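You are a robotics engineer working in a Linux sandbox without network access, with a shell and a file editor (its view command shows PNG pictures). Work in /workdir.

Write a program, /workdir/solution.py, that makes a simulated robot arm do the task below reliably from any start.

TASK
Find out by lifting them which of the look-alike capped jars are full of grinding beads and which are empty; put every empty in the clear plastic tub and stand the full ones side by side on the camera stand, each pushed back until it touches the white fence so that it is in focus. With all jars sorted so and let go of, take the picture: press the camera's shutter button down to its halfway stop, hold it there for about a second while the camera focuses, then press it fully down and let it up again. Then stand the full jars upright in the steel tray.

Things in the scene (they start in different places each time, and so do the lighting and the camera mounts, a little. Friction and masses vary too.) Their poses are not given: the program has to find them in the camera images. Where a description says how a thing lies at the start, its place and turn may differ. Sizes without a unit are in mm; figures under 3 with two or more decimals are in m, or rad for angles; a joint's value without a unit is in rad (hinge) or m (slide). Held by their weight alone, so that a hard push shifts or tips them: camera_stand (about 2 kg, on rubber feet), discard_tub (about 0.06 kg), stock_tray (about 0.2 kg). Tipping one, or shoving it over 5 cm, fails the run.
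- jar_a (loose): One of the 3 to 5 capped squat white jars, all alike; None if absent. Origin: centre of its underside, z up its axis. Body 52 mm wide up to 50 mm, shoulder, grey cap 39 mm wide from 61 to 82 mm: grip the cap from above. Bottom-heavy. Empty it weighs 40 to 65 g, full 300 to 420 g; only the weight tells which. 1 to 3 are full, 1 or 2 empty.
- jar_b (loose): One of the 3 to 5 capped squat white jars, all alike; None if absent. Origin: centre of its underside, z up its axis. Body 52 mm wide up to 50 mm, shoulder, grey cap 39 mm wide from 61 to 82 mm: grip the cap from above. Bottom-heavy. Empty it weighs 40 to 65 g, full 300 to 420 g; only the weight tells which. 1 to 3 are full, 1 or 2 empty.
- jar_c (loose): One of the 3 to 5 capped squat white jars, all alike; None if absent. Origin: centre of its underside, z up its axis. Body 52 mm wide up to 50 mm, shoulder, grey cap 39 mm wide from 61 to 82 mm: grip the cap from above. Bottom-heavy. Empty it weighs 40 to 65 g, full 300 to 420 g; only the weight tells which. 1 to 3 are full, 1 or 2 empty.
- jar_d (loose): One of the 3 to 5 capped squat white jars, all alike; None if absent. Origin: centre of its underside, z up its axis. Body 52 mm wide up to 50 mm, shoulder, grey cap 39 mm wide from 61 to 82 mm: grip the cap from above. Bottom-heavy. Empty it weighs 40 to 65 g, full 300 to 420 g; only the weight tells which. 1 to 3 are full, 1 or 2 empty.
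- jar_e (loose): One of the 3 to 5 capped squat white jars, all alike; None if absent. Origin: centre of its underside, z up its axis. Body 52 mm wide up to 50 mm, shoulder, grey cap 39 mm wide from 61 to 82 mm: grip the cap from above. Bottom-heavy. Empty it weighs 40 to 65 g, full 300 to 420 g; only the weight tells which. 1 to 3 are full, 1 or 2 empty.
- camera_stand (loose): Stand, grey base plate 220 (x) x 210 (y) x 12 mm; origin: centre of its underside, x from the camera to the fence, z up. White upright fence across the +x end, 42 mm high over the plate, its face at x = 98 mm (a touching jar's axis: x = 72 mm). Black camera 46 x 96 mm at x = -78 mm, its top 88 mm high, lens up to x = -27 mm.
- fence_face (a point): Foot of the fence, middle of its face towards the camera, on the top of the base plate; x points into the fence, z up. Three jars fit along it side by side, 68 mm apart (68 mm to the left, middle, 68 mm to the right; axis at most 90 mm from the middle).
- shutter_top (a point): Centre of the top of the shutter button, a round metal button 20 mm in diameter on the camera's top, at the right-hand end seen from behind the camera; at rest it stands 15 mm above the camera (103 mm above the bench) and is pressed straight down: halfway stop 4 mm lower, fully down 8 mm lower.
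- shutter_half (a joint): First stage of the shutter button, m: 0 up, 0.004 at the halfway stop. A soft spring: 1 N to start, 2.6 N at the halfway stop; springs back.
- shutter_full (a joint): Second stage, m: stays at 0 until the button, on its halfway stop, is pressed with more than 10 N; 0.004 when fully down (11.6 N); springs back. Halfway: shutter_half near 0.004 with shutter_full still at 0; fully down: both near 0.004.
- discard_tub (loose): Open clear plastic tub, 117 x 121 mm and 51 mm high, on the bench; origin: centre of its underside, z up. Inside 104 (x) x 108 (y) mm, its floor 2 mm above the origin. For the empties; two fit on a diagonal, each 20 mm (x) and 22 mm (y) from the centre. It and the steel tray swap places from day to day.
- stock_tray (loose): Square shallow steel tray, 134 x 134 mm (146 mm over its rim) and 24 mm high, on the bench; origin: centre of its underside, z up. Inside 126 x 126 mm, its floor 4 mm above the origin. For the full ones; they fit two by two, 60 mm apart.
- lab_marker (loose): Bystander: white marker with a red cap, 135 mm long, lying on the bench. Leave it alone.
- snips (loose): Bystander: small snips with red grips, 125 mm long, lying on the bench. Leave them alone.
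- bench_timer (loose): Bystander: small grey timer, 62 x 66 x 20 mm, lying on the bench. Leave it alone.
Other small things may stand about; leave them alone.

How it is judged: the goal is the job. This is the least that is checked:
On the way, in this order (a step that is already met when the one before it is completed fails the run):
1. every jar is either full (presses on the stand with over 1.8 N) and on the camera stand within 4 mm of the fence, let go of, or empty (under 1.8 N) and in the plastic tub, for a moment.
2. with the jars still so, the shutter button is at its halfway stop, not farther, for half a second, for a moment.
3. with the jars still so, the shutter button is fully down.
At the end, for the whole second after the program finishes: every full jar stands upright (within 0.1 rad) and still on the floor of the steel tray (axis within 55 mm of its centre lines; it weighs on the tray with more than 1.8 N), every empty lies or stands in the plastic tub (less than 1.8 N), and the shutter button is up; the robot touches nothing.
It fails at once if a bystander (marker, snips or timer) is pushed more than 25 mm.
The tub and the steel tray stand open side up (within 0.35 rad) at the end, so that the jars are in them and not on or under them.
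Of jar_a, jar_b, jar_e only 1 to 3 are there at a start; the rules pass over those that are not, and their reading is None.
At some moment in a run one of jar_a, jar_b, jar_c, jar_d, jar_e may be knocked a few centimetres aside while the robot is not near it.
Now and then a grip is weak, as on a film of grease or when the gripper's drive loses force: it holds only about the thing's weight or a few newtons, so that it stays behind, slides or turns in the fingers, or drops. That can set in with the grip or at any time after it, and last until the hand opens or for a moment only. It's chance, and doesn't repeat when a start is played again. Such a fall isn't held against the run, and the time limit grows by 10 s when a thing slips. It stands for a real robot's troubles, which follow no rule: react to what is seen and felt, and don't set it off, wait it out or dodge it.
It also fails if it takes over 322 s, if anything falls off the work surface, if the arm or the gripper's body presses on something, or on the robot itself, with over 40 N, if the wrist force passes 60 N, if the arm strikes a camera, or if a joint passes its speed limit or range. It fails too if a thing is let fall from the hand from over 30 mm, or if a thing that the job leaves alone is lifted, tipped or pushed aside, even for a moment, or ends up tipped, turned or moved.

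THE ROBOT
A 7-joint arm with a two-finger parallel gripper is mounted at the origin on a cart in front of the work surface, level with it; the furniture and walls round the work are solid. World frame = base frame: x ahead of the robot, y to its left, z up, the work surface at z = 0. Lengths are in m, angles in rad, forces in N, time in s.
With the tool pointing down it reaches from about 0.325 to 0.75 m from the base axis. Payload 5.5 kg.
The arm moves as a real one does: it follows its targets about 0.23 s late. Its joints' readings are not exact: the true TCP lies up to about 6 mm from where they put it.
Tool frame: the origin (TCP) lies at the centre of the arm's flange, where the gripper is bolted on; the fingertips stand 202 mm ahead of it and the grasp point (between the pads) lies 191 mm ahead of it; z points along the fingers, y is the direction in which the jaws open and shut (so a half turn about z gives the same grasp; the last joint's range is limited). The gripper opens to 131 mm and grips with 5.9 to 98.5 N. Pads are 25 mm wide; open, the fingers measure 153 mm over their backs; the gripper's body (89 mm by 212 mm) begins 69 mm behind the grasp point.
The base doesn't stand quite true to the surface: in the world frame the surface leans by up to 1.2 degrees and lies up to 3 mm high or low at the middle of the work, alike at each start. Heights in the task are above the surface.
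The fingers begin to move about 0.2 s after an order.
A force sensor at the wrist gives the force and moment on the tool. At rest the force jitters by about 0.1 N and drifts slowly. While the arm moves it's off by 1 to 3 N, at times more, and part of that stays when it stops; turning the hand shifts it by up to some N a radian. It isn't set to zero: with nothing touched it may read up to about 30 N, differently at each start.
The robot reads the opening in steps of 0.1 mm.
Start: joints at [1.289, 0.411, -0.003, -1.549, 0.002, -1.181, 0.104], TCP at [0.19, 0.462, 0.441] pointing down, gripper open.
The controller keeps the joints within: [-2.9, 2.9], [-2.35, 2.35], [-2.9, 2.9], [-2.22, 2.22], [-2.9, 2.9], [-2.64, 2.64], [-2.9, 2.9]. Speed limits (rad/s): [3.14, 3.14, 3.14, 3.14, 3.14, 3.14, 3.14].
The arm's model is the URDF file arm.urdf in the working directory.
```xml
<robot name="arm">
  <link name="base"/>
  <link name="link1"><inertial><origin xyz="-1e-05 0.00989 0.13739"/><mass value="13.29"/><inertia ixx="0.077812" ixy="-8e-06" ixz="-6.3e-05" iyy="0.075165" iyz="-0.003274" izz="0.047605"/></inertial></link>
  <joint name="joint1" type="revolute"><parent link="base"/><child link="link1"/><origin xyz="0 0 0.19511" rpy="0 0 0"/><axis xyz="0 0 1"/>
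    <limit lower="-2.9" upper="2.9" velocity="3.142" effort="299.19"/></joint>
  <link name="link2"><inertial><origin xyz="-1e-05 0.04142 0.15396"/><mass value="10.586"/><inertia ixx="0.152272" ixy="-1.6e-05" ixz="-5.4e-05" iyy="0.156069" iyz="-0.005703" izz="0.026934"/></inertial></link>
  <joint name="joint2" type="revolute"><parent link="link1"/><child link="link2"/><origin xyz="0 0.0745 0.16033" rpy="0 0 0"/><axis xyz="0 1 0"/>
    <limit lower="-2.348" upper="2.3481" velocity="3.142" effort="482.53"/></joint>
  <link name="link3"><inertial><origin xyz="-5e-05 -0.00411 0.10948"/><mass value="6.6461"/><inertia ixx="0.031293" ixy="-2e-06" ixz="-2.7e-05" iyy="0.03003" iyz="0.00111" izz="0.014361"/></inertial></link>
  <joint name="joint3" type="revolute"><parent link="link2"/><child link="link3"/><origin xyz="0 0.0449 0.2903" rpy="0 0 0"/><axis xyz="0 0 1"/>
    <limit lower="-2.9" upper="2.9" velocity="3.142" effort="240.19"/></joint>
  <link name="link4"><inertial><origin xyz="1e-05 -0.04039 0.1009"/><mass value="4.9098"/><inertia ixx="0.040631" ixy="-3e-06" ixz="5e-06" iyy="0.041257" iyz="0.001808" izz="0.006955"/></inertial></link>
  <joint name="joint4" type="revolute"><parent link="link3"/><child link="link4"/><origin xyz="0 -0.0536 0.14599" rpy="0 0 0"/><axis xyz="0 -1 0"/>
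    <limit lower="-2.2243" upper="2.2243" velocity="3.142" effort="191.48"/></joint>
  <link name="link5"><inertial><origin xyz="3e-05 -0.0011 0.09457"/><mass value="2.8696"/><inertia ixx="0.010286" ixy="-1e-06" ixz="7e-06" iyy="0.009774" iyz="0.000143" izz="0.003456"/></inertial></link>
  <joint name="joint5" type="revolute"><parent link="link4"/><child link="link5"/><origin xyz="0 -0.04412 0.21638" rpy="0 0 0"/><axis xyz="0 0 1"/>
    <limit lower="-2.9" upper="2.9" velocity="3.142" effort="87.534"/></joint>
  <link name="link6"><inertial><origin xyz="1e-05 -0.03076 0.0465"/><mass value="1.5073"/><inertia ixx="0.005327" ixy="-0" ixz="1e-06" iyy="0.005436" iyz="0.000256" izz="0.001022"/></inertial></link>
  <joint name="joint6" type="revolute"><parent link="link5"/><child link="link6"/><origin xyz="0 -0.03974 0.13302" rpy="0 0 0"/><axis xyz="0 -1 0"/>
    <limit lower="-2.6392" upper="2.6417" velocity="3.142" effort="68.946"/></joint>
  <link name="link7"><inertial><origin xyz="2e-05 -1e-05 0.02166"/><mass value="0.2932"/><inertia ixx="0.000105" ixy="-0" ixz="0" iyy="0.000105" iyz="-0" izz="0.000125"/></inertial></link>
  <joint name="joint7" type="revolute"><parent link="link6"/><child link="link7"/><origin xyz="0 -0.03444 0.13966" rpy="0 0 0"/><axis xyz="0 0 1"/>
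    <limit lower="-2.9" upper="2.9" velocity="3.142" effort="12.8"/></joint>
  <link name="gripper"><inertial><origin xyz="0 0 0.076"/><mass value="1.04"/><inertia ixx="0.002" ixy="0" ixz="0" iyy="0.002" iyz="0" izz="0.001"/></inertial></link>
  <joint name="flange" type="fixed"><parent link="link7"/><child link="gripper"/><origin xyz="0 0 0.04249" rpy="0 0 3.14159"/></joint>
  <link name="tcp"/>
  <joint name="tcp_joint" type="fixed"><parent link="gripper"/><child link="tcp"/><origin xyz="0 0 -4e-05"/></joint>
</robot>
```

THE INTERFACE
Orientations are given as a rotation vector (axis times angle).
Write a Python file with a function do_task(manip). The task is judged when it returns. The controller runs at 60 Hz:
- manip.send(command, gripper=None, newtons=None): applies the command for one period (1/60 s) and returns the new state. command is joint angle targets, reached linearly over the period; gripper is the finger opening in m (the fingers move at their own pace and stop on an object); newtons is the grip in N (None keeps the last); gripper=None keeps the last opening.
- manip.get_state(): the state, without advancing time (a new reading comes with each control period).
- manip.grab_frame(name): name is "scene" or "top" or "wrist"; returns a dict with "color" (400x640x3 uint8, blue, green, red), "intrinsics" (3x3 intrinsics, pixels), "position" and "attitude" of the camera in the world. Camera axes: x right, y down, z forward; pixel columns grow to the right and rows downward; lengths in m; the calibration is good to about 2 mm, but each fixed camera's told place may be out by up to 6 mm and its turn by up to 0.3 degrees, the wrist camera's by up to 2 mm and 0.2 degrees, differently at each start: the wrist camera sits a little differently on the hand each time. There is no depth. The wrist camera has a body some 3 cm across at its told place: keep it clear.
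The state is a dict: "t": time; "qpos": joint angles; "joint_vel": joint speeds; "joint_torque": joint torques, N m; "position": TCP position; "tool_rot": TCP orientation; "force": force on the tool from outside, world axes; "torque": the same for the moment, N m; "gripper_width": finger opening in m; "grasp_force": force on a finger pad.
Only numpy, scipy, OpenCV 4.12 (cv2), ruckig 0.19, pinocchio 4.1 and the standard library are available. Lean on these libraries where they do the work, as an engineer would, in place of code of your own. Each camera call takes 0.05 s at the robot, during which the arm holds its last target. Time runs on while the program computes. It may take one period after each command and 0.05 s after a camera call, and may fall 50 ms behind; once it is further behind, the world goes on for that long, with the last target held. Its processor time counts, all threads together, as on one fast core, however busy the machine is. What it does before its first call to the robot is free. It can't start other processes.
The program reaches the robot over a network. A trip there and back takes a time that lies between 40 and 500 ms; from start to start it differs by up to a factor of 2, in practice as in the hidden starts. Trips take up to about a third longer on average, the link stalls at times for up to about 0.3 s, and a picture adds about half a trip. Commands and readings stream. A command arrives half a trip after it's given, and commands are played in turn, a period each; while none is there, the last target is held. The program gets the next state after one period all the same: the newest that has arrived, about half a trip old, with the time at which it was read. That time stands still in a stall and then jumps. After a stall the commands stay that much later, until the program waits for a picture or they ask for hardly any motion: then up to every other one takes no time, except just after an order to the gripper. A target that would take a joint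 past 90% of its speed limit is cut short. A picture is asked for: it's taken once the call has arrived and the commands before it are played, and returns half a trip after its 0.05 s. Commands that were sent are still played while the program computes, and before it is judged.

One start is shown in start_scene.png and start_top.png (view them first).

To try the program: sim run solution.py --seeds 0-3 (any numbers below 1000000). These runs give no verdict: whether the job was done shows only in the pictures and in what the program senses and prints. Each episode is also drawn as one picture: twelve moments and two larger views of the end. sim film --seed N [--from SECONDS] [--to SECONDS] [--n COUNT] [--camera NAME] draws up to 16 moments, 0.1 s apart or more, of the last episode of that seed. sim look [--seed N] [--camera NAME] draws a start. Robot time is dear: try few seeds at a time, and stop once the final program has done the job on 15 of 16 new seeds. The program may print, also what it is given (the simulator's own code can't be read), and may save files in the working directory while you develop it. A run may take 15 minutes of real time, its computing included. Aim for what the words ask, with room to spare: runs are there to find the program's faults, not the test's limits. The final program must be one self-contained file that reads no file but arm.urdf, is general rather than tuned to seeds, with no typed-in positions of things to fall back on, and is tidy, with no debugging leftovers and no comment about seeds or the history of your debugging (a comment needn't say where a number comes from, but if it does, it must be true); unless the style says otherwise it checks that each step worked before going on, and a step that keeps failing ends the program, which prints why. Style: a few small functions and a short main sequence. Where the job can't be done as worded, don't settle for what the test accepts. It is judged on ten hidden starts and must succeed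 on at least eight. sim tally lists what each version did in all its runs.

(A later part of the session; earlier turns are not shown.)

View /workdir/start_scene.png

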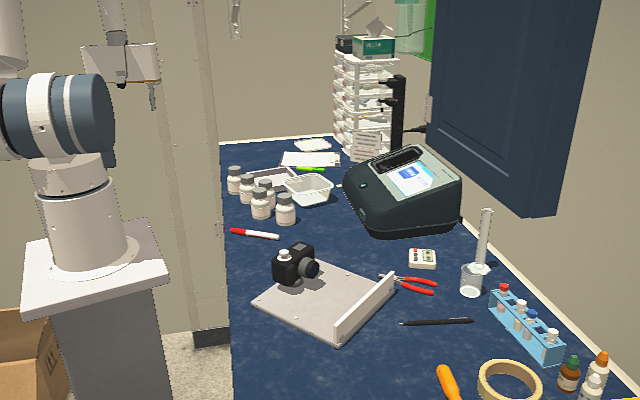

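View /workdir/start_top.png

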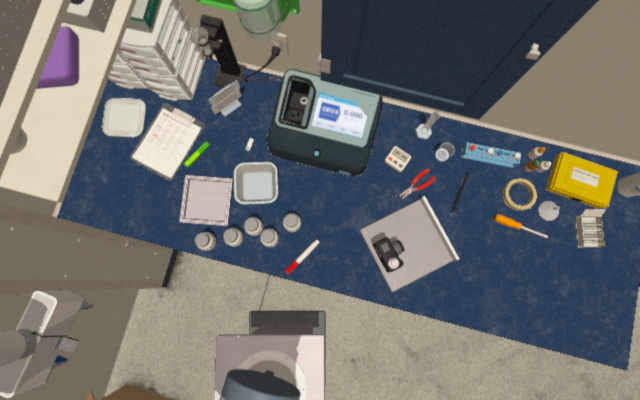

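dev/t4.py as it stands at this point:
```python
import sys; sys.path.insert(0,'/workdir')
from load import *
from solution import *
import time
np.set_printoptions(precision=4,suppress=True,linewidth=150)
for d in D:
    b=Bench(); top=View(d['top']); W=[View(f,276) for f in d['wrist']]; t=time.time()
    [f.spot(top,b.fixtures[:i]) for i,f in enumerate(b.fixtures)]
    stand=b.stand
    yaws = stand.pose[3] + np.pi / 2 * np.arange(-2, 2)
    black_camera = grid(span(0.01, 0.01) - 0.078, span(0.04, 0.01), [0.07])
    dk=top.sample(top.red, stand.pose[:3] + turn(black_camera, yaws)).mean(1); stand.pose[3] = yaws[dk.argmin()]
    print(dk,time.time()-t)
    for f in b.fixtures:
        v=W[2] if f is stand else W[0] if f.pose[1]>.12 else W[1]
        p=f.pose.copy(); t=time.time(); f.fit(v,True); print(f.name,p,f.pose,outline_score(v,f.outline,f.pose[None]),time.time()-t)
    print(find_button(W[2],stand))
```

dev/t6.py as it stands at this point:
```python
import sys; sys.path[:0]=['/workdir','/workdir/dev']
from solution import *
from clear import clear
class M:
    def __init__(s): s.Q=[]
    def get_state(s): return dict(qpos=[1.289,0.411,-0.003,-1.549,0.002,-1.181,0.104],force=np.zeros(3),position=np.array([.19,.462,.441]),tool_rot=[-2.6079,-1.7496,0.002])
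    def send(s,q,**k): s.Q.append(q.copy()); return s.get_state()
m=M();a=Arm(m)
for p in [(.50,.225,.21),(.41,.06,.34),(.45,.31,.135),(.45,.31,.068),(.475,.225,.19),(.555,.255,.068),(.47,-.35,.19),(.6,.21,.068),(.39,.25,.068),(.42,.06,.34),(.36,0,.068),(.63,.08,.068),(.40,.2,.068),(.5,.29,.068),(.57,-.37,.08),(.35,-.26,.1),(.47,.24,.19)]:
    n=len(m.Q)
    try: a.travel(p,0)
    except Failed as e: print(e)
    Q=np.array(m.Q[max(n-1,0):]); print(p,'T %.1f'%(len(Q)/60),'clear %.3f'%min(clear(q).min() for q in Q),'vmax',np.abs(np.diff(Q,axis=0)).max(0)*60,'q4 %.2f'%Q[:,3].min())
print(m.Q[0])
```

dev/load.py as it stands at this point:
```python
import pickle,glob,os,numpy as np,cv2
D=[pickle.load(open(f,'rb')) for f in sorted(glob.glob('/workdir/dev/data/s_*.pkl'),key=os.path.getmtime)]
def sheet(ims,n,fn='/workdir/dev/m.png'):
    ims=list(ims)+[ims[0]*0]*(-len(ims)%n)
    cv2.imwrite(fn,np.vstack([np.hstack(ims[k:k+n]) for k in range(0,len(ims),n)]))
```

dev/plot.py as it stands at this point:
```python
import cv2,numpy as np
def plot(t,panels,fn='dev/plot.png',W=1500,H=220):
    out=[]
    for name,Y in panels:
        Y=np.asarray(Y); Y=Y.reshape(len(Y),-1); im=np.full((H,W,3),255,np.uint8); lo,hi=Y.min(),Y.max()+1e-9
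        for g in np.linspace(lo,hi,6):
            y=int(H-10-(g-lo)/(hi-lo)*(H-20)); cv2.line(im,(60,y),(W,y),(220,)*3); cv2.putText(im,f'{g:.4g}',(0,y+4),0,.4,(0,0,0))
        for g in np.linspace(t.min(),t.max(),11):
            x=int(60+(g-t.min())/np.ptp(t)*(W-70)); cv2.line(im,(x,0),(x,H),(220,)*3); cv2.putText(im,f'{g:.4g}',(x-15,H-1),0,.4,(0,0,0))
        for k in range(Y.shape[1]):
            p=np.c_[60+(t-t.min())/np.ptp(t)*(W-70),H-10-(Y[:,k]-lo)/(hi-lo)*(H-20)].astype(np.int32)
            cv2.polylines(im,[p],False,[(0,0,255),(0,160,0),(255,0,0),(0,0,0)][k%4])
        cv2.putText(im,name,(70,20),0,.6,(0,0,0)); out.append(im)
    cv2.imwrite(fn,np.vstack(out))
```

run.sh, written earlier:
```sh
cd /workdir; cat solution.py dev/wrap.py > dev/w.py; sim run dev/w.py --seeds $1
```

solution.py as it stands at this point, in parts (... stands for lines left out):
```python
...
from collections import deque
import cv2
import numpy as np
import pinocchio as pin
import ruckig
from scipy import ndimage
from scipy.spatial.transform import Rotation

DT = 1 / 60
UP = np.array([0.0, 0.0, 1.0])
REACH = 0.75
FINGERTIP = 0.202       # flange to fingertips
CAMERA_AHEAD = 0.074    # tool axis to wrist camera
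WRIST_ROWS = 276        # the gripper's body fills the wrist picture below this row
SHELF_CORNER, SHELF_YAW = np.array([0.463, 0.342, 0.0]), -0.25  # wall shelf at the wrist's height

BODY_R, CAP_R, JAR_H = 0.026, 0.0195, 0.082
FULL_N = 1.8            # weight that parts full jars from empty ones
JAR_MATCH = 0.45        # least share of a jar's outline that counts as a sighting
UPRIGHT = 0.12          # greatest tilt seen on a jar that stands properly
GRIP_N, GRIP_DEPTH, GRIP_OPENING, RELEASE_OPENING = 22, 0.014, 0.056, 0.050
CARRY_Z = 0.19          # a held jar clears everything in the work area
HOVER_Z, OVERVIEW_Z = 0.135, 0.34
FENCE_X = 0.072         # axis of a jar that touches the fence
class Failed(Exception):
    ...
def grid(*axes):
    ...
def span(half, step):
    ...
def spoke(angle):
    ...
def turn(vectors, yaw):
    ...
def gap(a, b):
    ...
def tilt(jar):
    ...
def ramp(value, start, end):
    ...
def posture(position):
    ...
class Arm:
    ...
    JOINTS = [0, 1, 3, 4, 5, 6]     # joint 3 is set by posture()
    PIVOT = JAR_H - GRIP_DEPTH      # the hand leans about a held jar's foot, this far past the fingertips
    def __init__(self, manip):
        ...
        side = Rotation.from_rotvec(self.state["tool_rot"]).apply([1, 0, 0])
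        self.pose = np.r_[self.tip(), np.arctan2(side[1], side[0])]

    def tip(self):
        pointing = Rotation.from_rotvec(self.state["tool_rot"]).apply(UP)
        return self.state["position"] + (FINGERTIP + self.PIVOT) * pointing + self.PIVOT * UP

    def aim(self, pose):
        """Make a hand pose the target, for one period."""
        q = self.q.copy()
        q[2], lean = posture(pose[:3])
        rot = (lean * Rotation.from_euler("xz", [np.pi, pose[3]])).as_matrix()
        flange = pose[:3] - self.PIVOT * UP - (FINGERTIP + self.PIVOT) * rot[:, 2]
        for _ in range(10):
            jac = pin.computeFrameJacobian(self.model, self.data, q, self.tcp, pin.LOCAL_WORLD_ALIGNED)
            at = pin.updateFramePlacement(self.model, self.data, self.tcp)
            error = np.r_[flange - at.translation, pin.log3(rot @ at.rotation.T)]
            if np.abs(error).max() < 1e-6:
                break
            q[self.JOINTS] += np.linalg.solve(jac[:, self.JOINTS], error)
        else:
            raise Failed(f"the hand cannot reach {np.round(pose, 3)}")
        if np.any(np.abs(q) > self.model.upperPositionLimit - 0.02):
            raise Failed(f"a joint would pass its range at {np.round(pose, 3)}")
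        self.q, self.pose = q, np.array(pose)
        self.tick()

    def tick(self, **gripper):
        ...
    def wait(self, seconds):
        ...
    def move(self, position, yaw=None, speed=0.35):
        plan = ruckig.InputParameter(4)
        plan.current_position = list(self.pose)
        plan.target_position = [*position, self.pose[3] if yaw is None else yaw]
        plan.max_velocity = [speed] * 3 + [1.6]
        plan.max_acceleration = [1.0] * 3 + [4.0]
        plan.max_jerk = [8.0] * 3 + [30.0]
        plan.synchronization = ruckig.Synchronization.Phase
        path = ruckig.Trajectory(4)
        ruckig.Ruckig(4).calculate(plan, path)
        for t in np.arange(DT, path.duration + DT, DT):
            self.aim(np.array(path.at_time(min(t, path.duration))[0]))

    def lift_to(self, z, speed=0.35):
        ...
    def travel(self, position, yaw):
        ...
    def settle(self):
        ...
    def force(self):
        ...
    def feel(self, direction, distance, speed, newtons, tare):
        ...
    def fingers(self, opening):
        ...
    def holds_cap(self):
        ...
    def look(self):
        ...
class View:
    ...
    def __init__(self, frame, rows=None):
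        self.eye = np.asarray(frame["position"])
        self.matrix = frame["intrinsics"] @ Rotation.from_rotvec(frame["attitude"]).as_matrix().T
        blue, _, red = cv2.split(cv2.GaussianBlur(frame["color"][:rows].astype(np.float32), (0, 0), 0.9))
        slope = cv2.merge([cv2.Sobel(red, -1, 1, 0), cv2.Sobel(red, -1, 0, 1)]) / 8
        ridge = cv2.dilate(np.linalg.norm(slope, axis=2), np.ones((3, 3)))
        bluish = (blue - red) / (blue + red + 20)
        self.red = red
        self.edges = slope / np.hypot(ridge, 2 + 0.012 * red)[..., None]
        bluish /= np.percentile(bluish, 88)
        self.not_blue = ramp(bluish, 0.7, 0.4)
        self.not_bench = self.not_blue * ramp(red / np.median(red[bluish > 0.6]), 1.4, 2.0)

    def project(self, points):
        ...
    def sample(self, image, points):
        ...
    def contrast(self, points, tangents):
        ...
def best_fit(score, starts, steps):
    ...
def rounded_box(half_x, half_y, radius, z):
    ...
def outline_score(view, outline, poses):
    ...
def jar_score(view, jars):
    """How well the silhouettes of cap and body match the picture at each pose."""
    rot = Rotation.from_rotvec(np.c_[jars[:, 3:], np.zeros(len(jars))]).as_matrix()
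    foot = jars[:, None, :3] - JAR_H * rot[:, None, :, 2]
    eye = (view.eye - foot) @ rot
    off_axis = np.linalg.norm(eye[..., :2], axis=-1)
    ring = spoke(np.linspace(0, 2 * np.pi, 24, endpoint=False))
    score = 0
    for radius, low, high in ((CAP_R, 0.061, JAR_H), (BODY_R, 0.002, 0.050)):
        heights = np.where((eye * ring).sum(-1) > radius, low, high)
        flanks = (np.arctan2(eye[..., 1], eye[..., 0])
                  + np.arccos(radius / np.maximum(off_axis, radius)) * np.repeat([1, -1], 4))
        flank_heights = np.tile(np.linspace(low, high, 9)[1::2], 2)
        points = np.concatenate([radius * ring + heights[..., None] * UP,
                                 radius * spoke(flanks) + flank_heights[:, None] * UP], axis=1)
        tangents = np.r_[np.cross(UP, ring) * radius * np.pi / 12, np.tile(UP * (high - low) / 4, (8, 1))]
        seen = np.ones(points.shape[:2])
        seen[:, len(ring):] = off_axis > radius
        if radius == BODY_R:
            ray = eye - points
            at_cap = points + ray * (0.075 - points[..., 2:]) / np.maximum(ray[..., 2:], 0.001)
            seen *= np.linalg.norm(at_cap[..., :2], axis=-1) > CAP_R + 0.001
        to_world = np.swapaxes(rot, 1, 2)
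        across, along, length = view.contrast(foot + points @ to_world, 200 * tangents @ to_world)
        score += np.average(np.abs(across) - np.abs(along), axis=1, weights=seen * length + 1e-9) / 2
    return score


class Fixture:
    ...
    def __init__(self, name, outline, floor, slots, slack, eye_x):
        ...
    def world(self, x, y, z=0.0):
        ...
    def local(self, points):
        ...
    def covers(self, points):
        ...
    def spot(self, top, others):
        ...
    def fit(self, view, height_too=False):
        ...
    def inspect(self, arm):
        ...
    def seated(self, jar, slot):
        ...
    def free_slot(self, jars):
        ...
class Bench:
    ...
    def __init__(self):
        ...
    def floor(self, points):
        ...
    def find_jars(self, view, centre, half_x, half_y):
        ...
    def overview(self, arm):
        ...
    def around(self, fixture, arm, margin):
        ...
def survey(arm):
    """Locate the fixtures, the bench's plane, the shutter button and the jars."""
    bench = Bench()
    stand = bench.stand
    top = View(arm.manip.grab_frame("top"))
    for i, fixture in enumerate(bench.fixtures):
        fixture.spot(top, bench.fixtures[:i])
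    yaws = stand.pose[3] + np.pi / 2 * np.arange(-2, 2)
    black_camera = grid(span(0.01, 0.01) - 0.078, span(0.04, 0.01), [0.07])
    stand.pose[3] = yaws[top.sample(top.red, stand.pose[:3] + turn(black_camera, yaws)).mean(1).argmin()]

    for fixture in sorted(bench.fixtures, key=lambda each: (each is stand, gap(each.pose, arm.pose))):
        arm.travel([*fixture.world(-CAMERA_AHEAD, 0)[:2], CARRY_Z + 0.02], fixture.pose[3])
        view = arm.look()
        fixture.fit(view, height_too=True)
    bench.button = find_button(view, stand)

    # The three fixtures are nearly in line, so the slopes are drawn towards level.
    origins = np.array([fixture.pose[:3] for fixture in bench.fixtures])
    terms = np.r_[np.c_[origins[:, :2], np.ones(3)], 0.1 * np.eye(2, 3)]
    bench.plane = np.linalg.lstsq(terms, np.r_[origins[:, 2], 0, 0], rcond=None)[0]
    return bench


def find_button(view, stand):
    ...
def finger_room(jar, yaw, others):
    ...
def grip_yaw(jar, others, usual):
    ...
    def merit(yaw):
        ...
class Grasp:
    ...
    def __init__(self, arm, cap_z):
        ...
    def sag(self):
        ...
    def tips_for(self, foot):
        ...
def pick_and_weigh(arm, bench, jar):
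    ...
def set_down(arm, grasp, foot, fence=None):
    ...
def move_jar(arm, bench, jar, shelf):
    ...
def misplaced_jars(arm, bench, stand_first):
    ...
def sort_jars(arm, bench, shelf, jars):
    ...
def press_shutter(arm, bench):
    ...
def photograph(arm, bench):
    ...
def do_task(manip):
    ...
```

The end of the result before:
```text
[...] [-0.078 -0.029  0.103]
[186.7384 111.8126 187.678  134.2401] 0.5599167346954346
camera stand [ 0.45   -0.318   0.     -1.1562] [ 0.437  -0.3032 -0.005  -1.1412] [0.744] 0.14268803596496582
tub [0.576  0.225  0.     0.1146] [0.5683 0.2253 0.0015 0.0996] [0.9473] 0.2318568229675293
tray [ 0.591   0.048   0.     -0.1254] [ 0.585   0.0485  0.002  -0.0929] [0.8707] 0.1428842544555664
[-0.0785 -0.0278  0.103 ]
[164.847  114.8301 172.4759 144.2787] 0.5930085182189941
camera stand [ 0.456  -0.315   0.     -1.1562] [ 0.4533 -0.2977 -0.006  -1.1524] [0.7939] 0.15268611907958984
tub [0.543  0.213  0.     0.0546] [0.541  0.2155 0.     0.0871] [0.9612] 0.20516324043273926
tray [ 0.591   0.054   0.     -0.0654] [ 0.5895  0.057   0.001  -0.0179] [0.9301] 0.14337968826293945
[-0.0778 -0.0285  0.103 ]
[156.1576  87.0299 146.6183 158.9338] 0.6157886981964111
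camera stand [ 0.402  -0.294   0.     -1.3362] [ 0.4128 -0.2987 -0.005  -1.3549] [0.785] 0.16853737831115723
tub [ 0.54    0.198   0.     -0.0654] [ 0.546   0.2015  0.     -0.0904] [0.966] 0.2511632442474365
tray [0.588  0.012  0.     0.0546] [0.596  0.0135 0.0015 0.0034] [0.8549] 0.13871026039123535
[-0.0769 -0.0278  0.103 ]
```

```bash
cd /workdir; python3 - <<'E'
s=open('solution.py').read()
def rep(a,b,n=1):
    global s
    assert s.count(a)>=1,a
    s=s.replace(a,b)
rep('''    def aim(self, pose):
        """Make a hand pose the target, for one period."""
        q = self.q.copy()
''','''    def solve(self, pose, near):
        """Joint angles for a hand pose."""
        q = near.copy()
''')
rep('''        self.q, self.pose = q, np.array(pose)
        self.tick()
''','''        return q

    def aim(self, pose):
        """Make a hand pose the target, for one period."""
        self.q, self.pose = self.solve(pose, self.q), pose
        self.tick()
''')
rep('''        for t in np.arange(DT, path.duration + DT, DT):
''','''        joints = [self.q]
        for t in np.arange(0.1, path.duration, 0.1):
            joints.append(self.solve(np.array(path.at_time(t)[0]), joints[-1]))
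        fastest = np.abs(np.diff(joints, axis=0)).max(initial=0) / 0.1
        step = DT / max(1, fastest / JOINT_SPEED)
        for t in np.arange(step, path.duration + step, step):
''')
rep('''REACH = 0.75
''','''REACH, JOINT_SPEED = 0.75, 2.1
''')
rep('''    black_camera = grid(span(0.01, 0.01) - 0.078, span(0.04, 0.01), [0.07])
    stand.pose[3] = yaws[top.sample(top.red, stand.pose[:3] + turn(black_camera, yaws)).mean(1).argmin()]
''','''    camera = stand.pose[:3] + turn(grid(span(0.03, 0.005) - 0.07, span(0.04, 0.005), [0.07]), yaws)
    stand.pose[3] = yaws[top.sample(top.black, camera).mean(1).argmax()]
''')
rep('''        self.red = red
''','')
rep('''        self.not_bench = self.not_blue * ramp(red / np.median(red[bluish > 0.6]), 1.4, 2.0)
''','''        self.not_bench = self.not_blue * ramp(red / np.median(red[bluish > 0.6]), 1.4, 2.0)
        self.black = self.not_blue - self.not_bench
''')
open('solution.py','w').write(s)
s=open('dev/t4.py').read()
s=s.replace("grid(span(0.01, 0.01) - 0.078, span(0.04, 0.01), [0.07])","grid(span(0.03, 0.005) - 0.07, span(0.04, 0.005), [0.07])").replace('top.red','top.black').replace('dk.argmin','dk.argmax').replace("print(dk,","print('DK',dk,")
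open('dev/t4.py','w').write(s)
E
(cd dev; python3 t4.py | grep DK); python3 dev/t6.py | cut -c1-130 | head -8; bash dev/run.sh 2
```

```text
DK [0.0143 0.4791 0.002  0.    ] 0.5769078731536865
DK [0.019  0.1814 0.     0.0151] 0.640894889831543
DK [0.0099 0.0782 0.     0.0083] 0.5602700710296631
DK [0.0122 0.2532 0.     0.0118] 0.6079723834991455
DK [0.0258 0.219  0.     0.0252] 0.5801167488098145
DK [0.0223 0.2212 0.     0.018 ] 0.614177942276001
DK [0.0114 0.1561 0.     0.0085] 0.6094565391540527
DK [0.0082 0.1882 0.     0.0093] 0.6153044700622559
DK [0.0191 0.1831 0.     0.0126] 0.6126060485839844
DK [0.015  0.4585 0.0017 0.    ] 0.6284162998199463
(0.5, 0.225, 0.21) T 1.5 clear 0.045 vmax [2.311 0.653 1.402 0.981 0.632 0.879 1.18 ] q4 -1.93
(0.41, 0.06, 0.34) T 1.0 clear 0.042 vmax [1.605 0.424 2.146 0.768 0.718 0.943 1.19 ] q4 -1.82
(0.45, 0.31, 0.135) T 1.9 clear 0.035 vmax [1.618 0.516 2.238 0.967 0.84  1.062 0.998] q4 -1.98
(0.45, 0.31, 0.068) T 1.5 clear 0.027 vmax [0.505 0.905 0.    0.302 1.246 0.472 1.206] q4 -1.98
(0.475, 0.225, 0.19) T 1.6 clear 0.027 vmax [0.555 0.905 0.939 0.46  1.246 0.473 1.206] q4 -1.98
(0.555, 0.255, 0.068) T 1.6 clear 0.024 vmax [1.683 0.865 2.224 0.503 1.178 0.609 1.009] q4 -1.88
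(0.47, -0.35, 0.19) T 3.5 clear 0.024 vmax [1.468 0.865 2.246 0.686 1.178 0.609 1.23 ] q4 -1.83
(0.6, 0.21, 0.068) T 3.0 clear 0.030 vmax [1.16  0.701 2.212 0.522 1.071 0.347 1.496] q4 -1.70
seed 2: ran (170.34 s, 7.59 s of it while the program computed)
  peaks (forces smoothed over 0.04 s; joint_speed as a share of its limit): {'wrist_N': 32.09, 'joint_speed': 0.61}
  printed:
    16 s: jar of 2.8 N goes to the camera stand
       feel 24.2 [-0. -0. -1.] v 0.005 5.3
       feel 27.7 [ 0.2 -1.   0. ] v 0.004 7.5
    37 s: jar of 3.8 N goes to the camera stand
       feel 45.0 [-0. -0. -1.] v 0.005 5.5
       feel 48.3 [ 0.2 -1.   0. ] v 0.004 6.9
    57 s: jar of 3.4 N goes to the camera stand
       feel 65.7 [-0. -0. -1.] v 0.005 7.6
       feel 69.5 [ 0.2 -1.   0. ] v 0.004 9.0
    the grip did not hold; trying afresh
    the grip did not hold; trying afresh
       feel 91.7 [-0. -0. -1.] v 0.008 None
    the grip did not hold; trying afresh
       feel 104.7 [-0. -0. -1.] v 0.008 None
    the grip did not hold; trying afresh
       feel 117.7 [-0. -0. -1.] v 0.008 None
    the grip did not hold; trying afresh
       feel 131.0 [-0. -0. -1.] v 0.008 None
    the grip did not hold; trying afresh
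       feel 143.8 [-0. -0. -1.] v 0.008 17.2
    154 s: jar of 0.6 N goes to the tub
       feel 162.2 [-0. -0. -1.] v 0.005 8.9
    stopped: a jar is missing
    tag f6f091 plane [ 0.0022  0.0135 -0.002 ] button [-0.0775 -0.0281  0.103 ]
seed 2 drawn, picture: /workdir/pics/film_16_2.png
1 run
```

```bash
cd /workdir/dev; cat > show.py <<'E'
import sys; sys.path.insert(0,'/workdir')
from load import *
from solution import *
from plot import plot
tag=sys.argv[1]; a,b=float(sys.argv[2]),float(sys.argv[3])
F,L,B=pickle.load(open('/workdir/dev/data/r_%s.pkl'%tag,'rb'))
ims=[]
for t,n,f,fits in F:
    if not a<=t<=b or n!='wrist': continue
    im=f['color'].copy(); v=View(f,276); y=28
    for p,s in fits:
        if len(p)==5 and s>.3:
            for h,r in ((0,CAP_R),(-.08,BODY_R)):
                P=p[:3]+Rotation.from_rotvec([p[3],p[4],0]).apply(r*spoke(np.linspace(0,6.28,20))+h*UP)
                for u in v.project(P): cv2.circle(im,tuple(np.round(u).astype(int)),0,(0,0,255))
            cv2.putText(im,'%d z%d t%d'%(100*s,1000*p[2],57*tilt(p)),(82,y),0,.38,(0,255,255)); y+=12
        elif len(p)==4: cv2.putText(im,'F%d'%(100*s),(520,y),0,.38,(0,255,0)); y+=12
    cv2.putText(im,'%.1f'%t,(82,13),0,.5,(255,255,255)); ims.append(im[:285,80:560])
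sheet(ims[:24],4)
l=L[(L[:,0]>a)&(L[:,0]<b)]
plot(l[:,0],[('z',np.minimum(1000*l[:,[3,7]],120)),('F',l[:,8:11]-l[0,8:11]),('w',1000*l[:,11]),('gf',l[:,12])],'/workdir/dev/plot.png')
E
python3 show.py f6f091 70 171
```

View /workdir/dev/m.png

View /workdir/dev/plot.png

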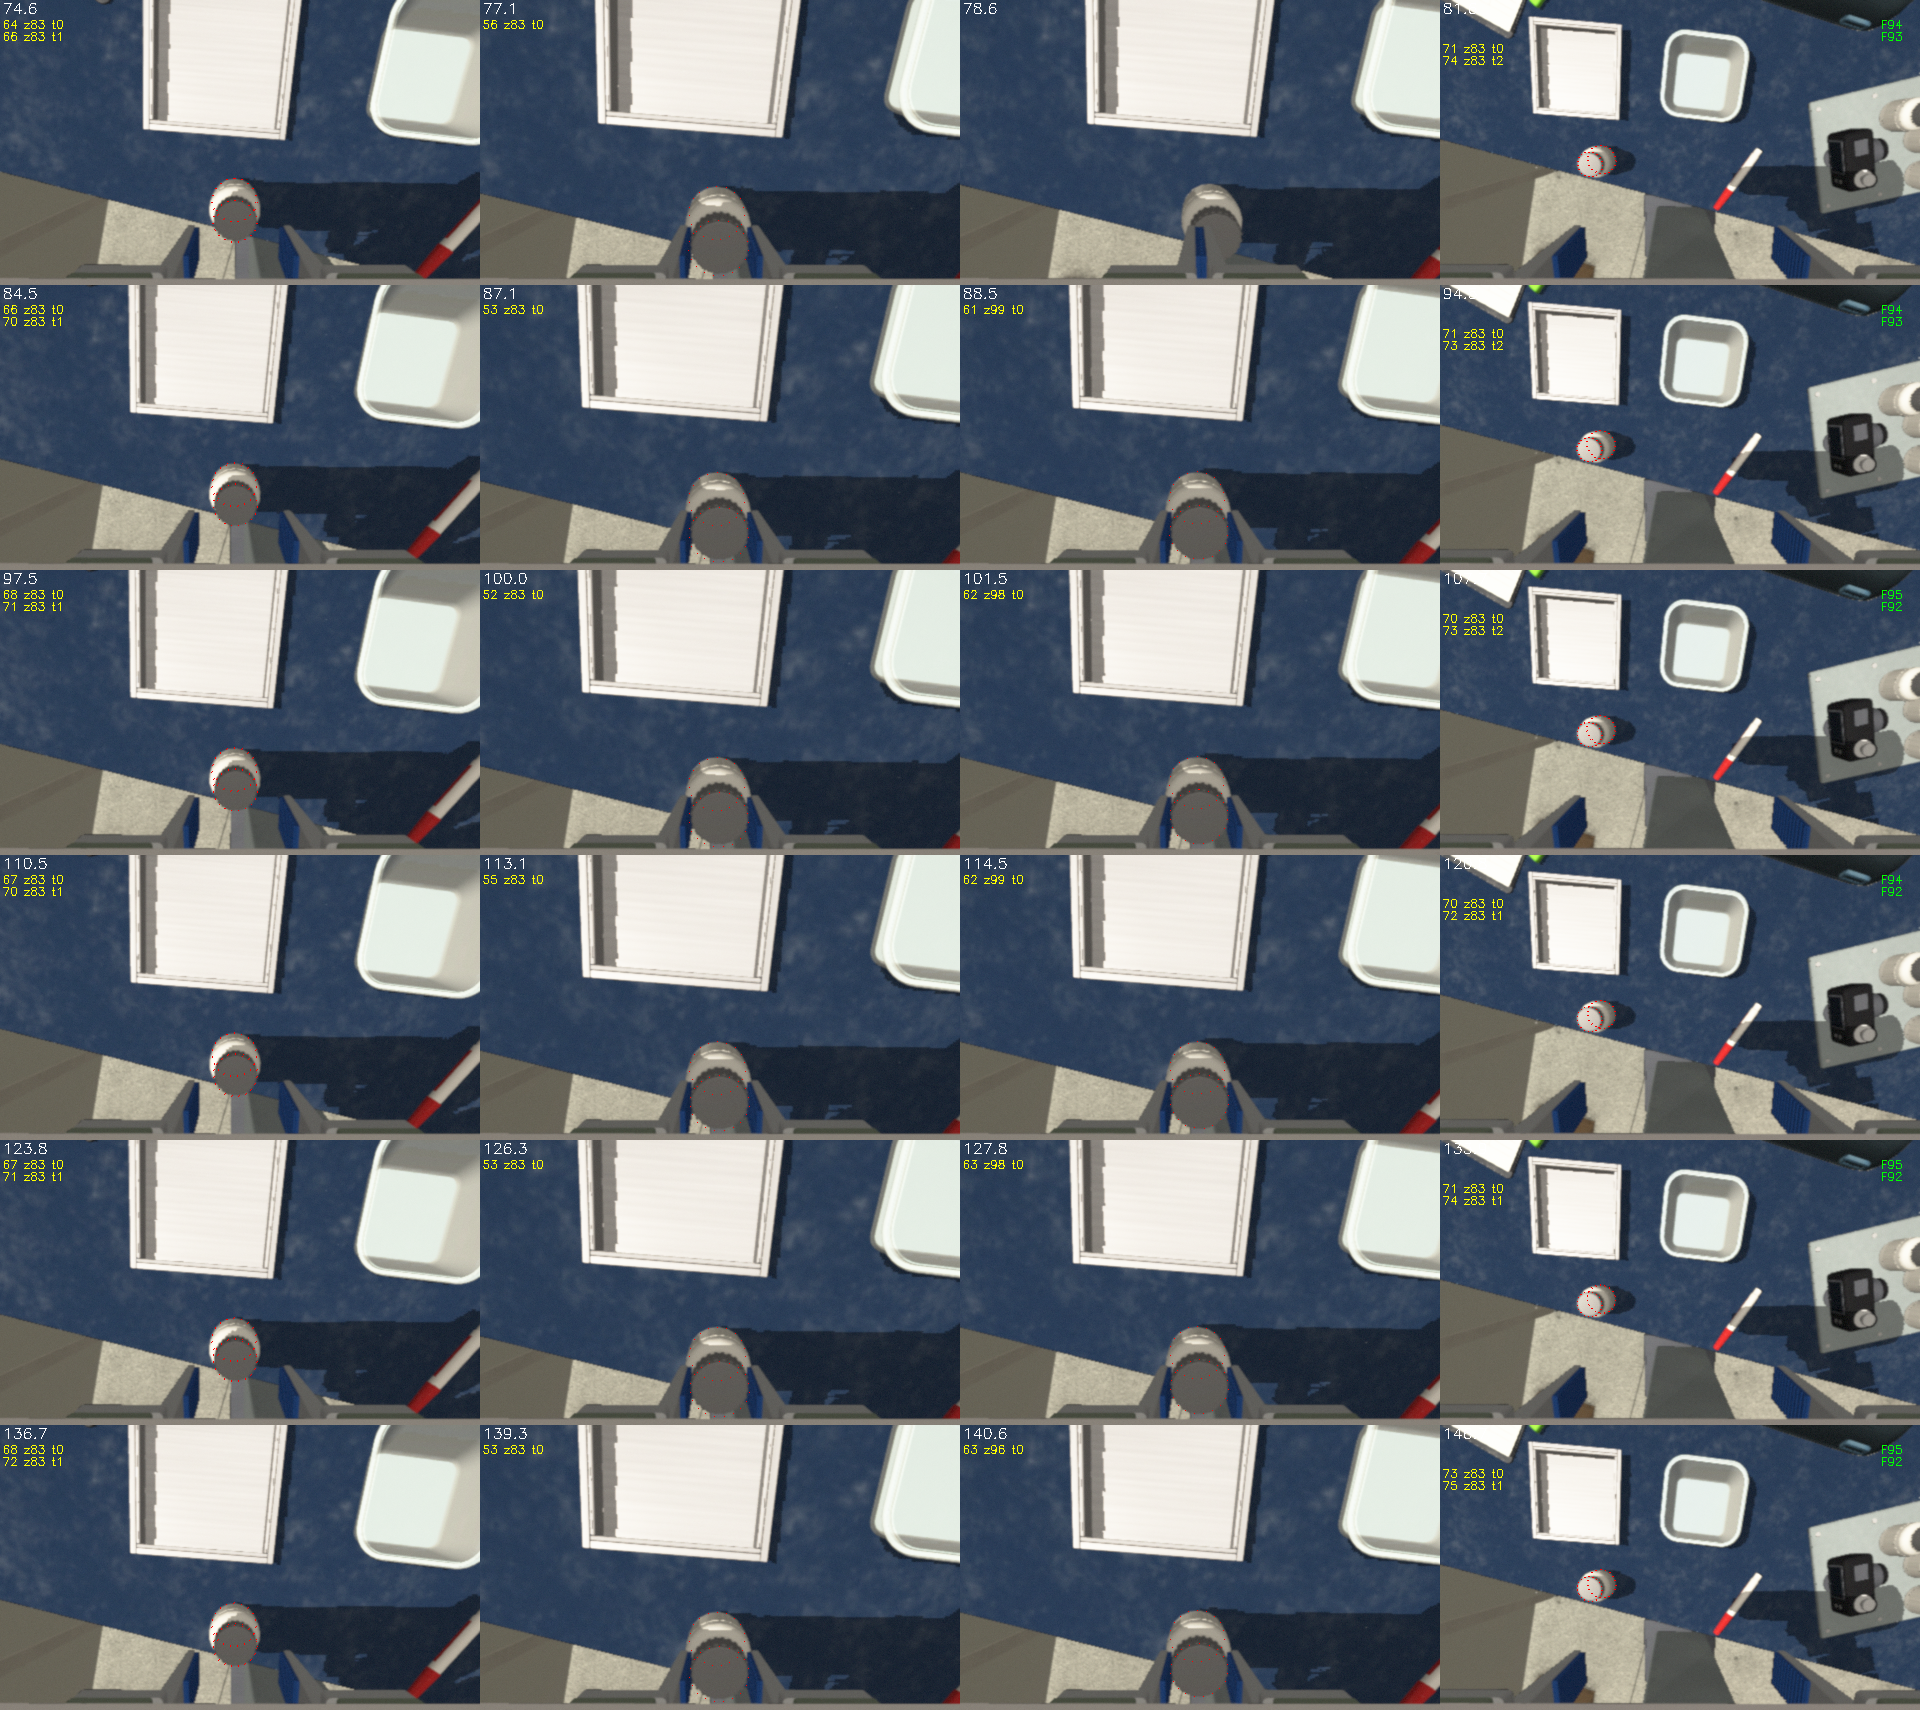

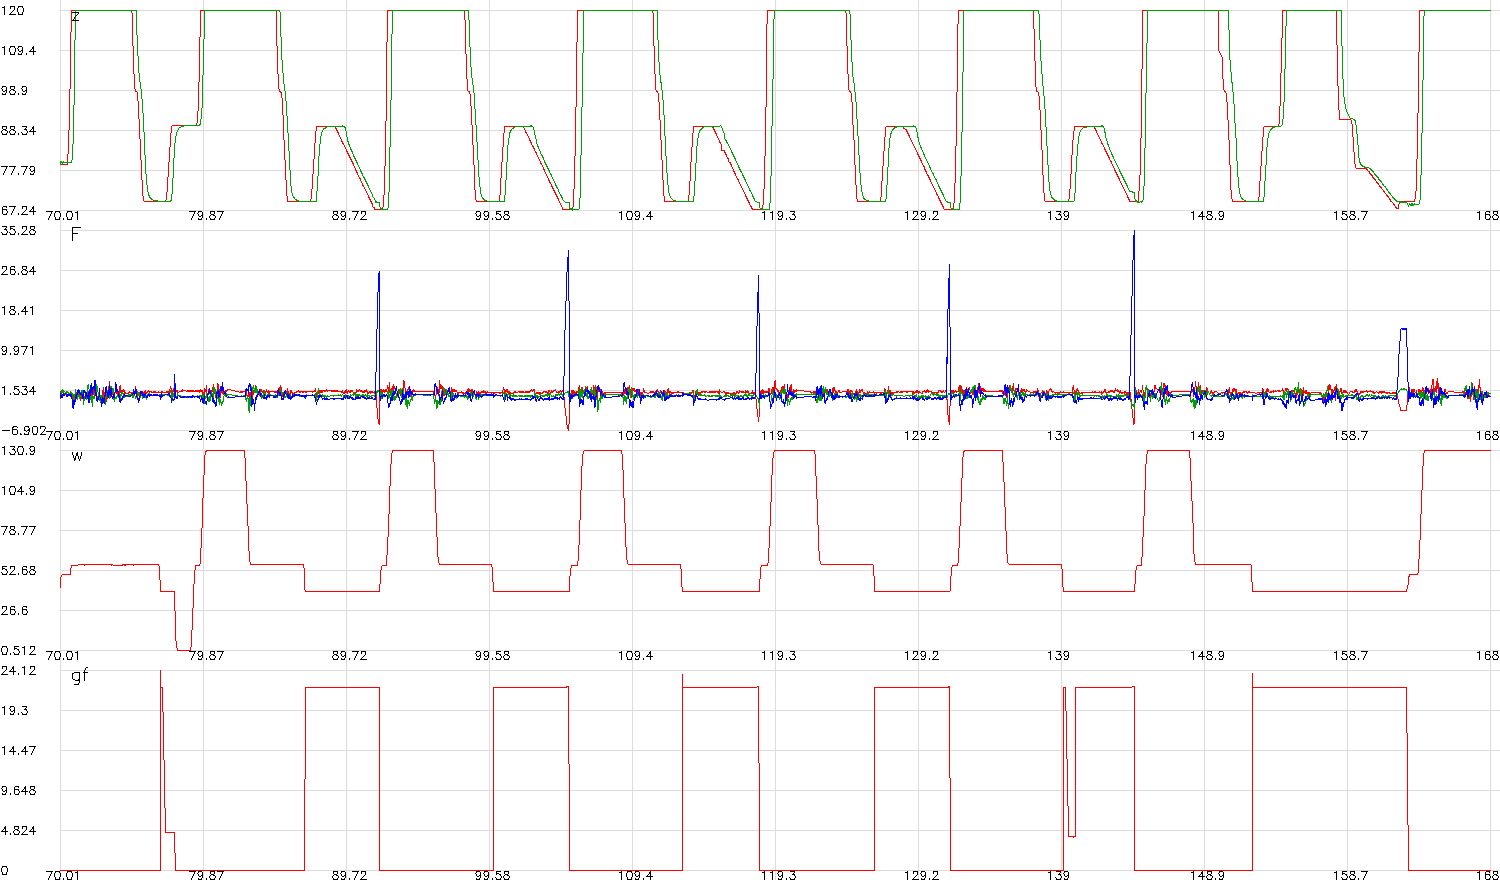

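```bash
cd /workdir/dev; python3 show.py f6f091 154 175; cp m.png m2.png; python3 show.py f6f091 0 70; cat > t7.py <<'E'
import sys; sys.path.insert(0,'/workdir')
from load import *
import solution as S, inspect
from solution import *
F,L,B=pickle.load(open('data/r_f6f091.pkl','rb'))
cases=[]
for t,n,f,fits in F[:26]:
    for p,s in fits:
        if len(p)==5 and s>.5 and tilt(p)==0 and abs(p[2]-.085)<.008: cases.append((View(f,276),p))
print(len(cases))
src=inspect.getsource(jar_score)
def ev(cr=.0195,br=.026,c0=.061,b0=.002,b1=.05):
    exec(src.replace('((CAP_R, 0.061, JAR_H), (BODY_R, 0.002, 0.050))',f'(({cr},{c0},JAR_H),({br},{b0},{b1}))').replace('radius == BODY_R','radius>.022'),S.__dict__)
    return np.mean([best_fit(lambda P:S.jar_score(v,P),p[None],[.001,.001,0,0,0])[1] for v,p in cases])
for k,vals in dict(cr=[.0187,.019,.0192,.0195],br=[.025,.0253,.0256,.026],c0=[.058,.061,.064],b0=[0,.002,.004,.007],b1=[.044,.047,.05,.053]).items(): print(k,[(v,round(ev(**{k:v}),3)) for v in vals])
E
python3 t7.py
```

View /workdir/dev/m2.png

View /workdir/dev/m.png

```text
18
cr [(0.0187, np.float64(0.71)), (0.019, np.float64(0.707)), (0.0192, np.float64(0.697)), (0.0195, np.float64(0.677))]
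br [(0.025, np.float64(0.663)), (0.0253, np.float64(0.675)), (0.0256, np.float64(0.681)), (0.026, np.float64(0.677))]
c0 [(0.058, np.float64(0.658)), (0.061, np.float64(0.677)), (0.064, np.float64(0.687))]
b0 [(0, np.float64(0.669)), (0.002, np.float64(0.677)), (0.004, np.float64(0.682)), (0.007, np.float64(0.684))]
b1 [(0.044, np.float64(0.684)), (0.047, np.float64(0.685)), (0.05, np.float64(0.677)), (0.053, np.float64(0.659))]
```

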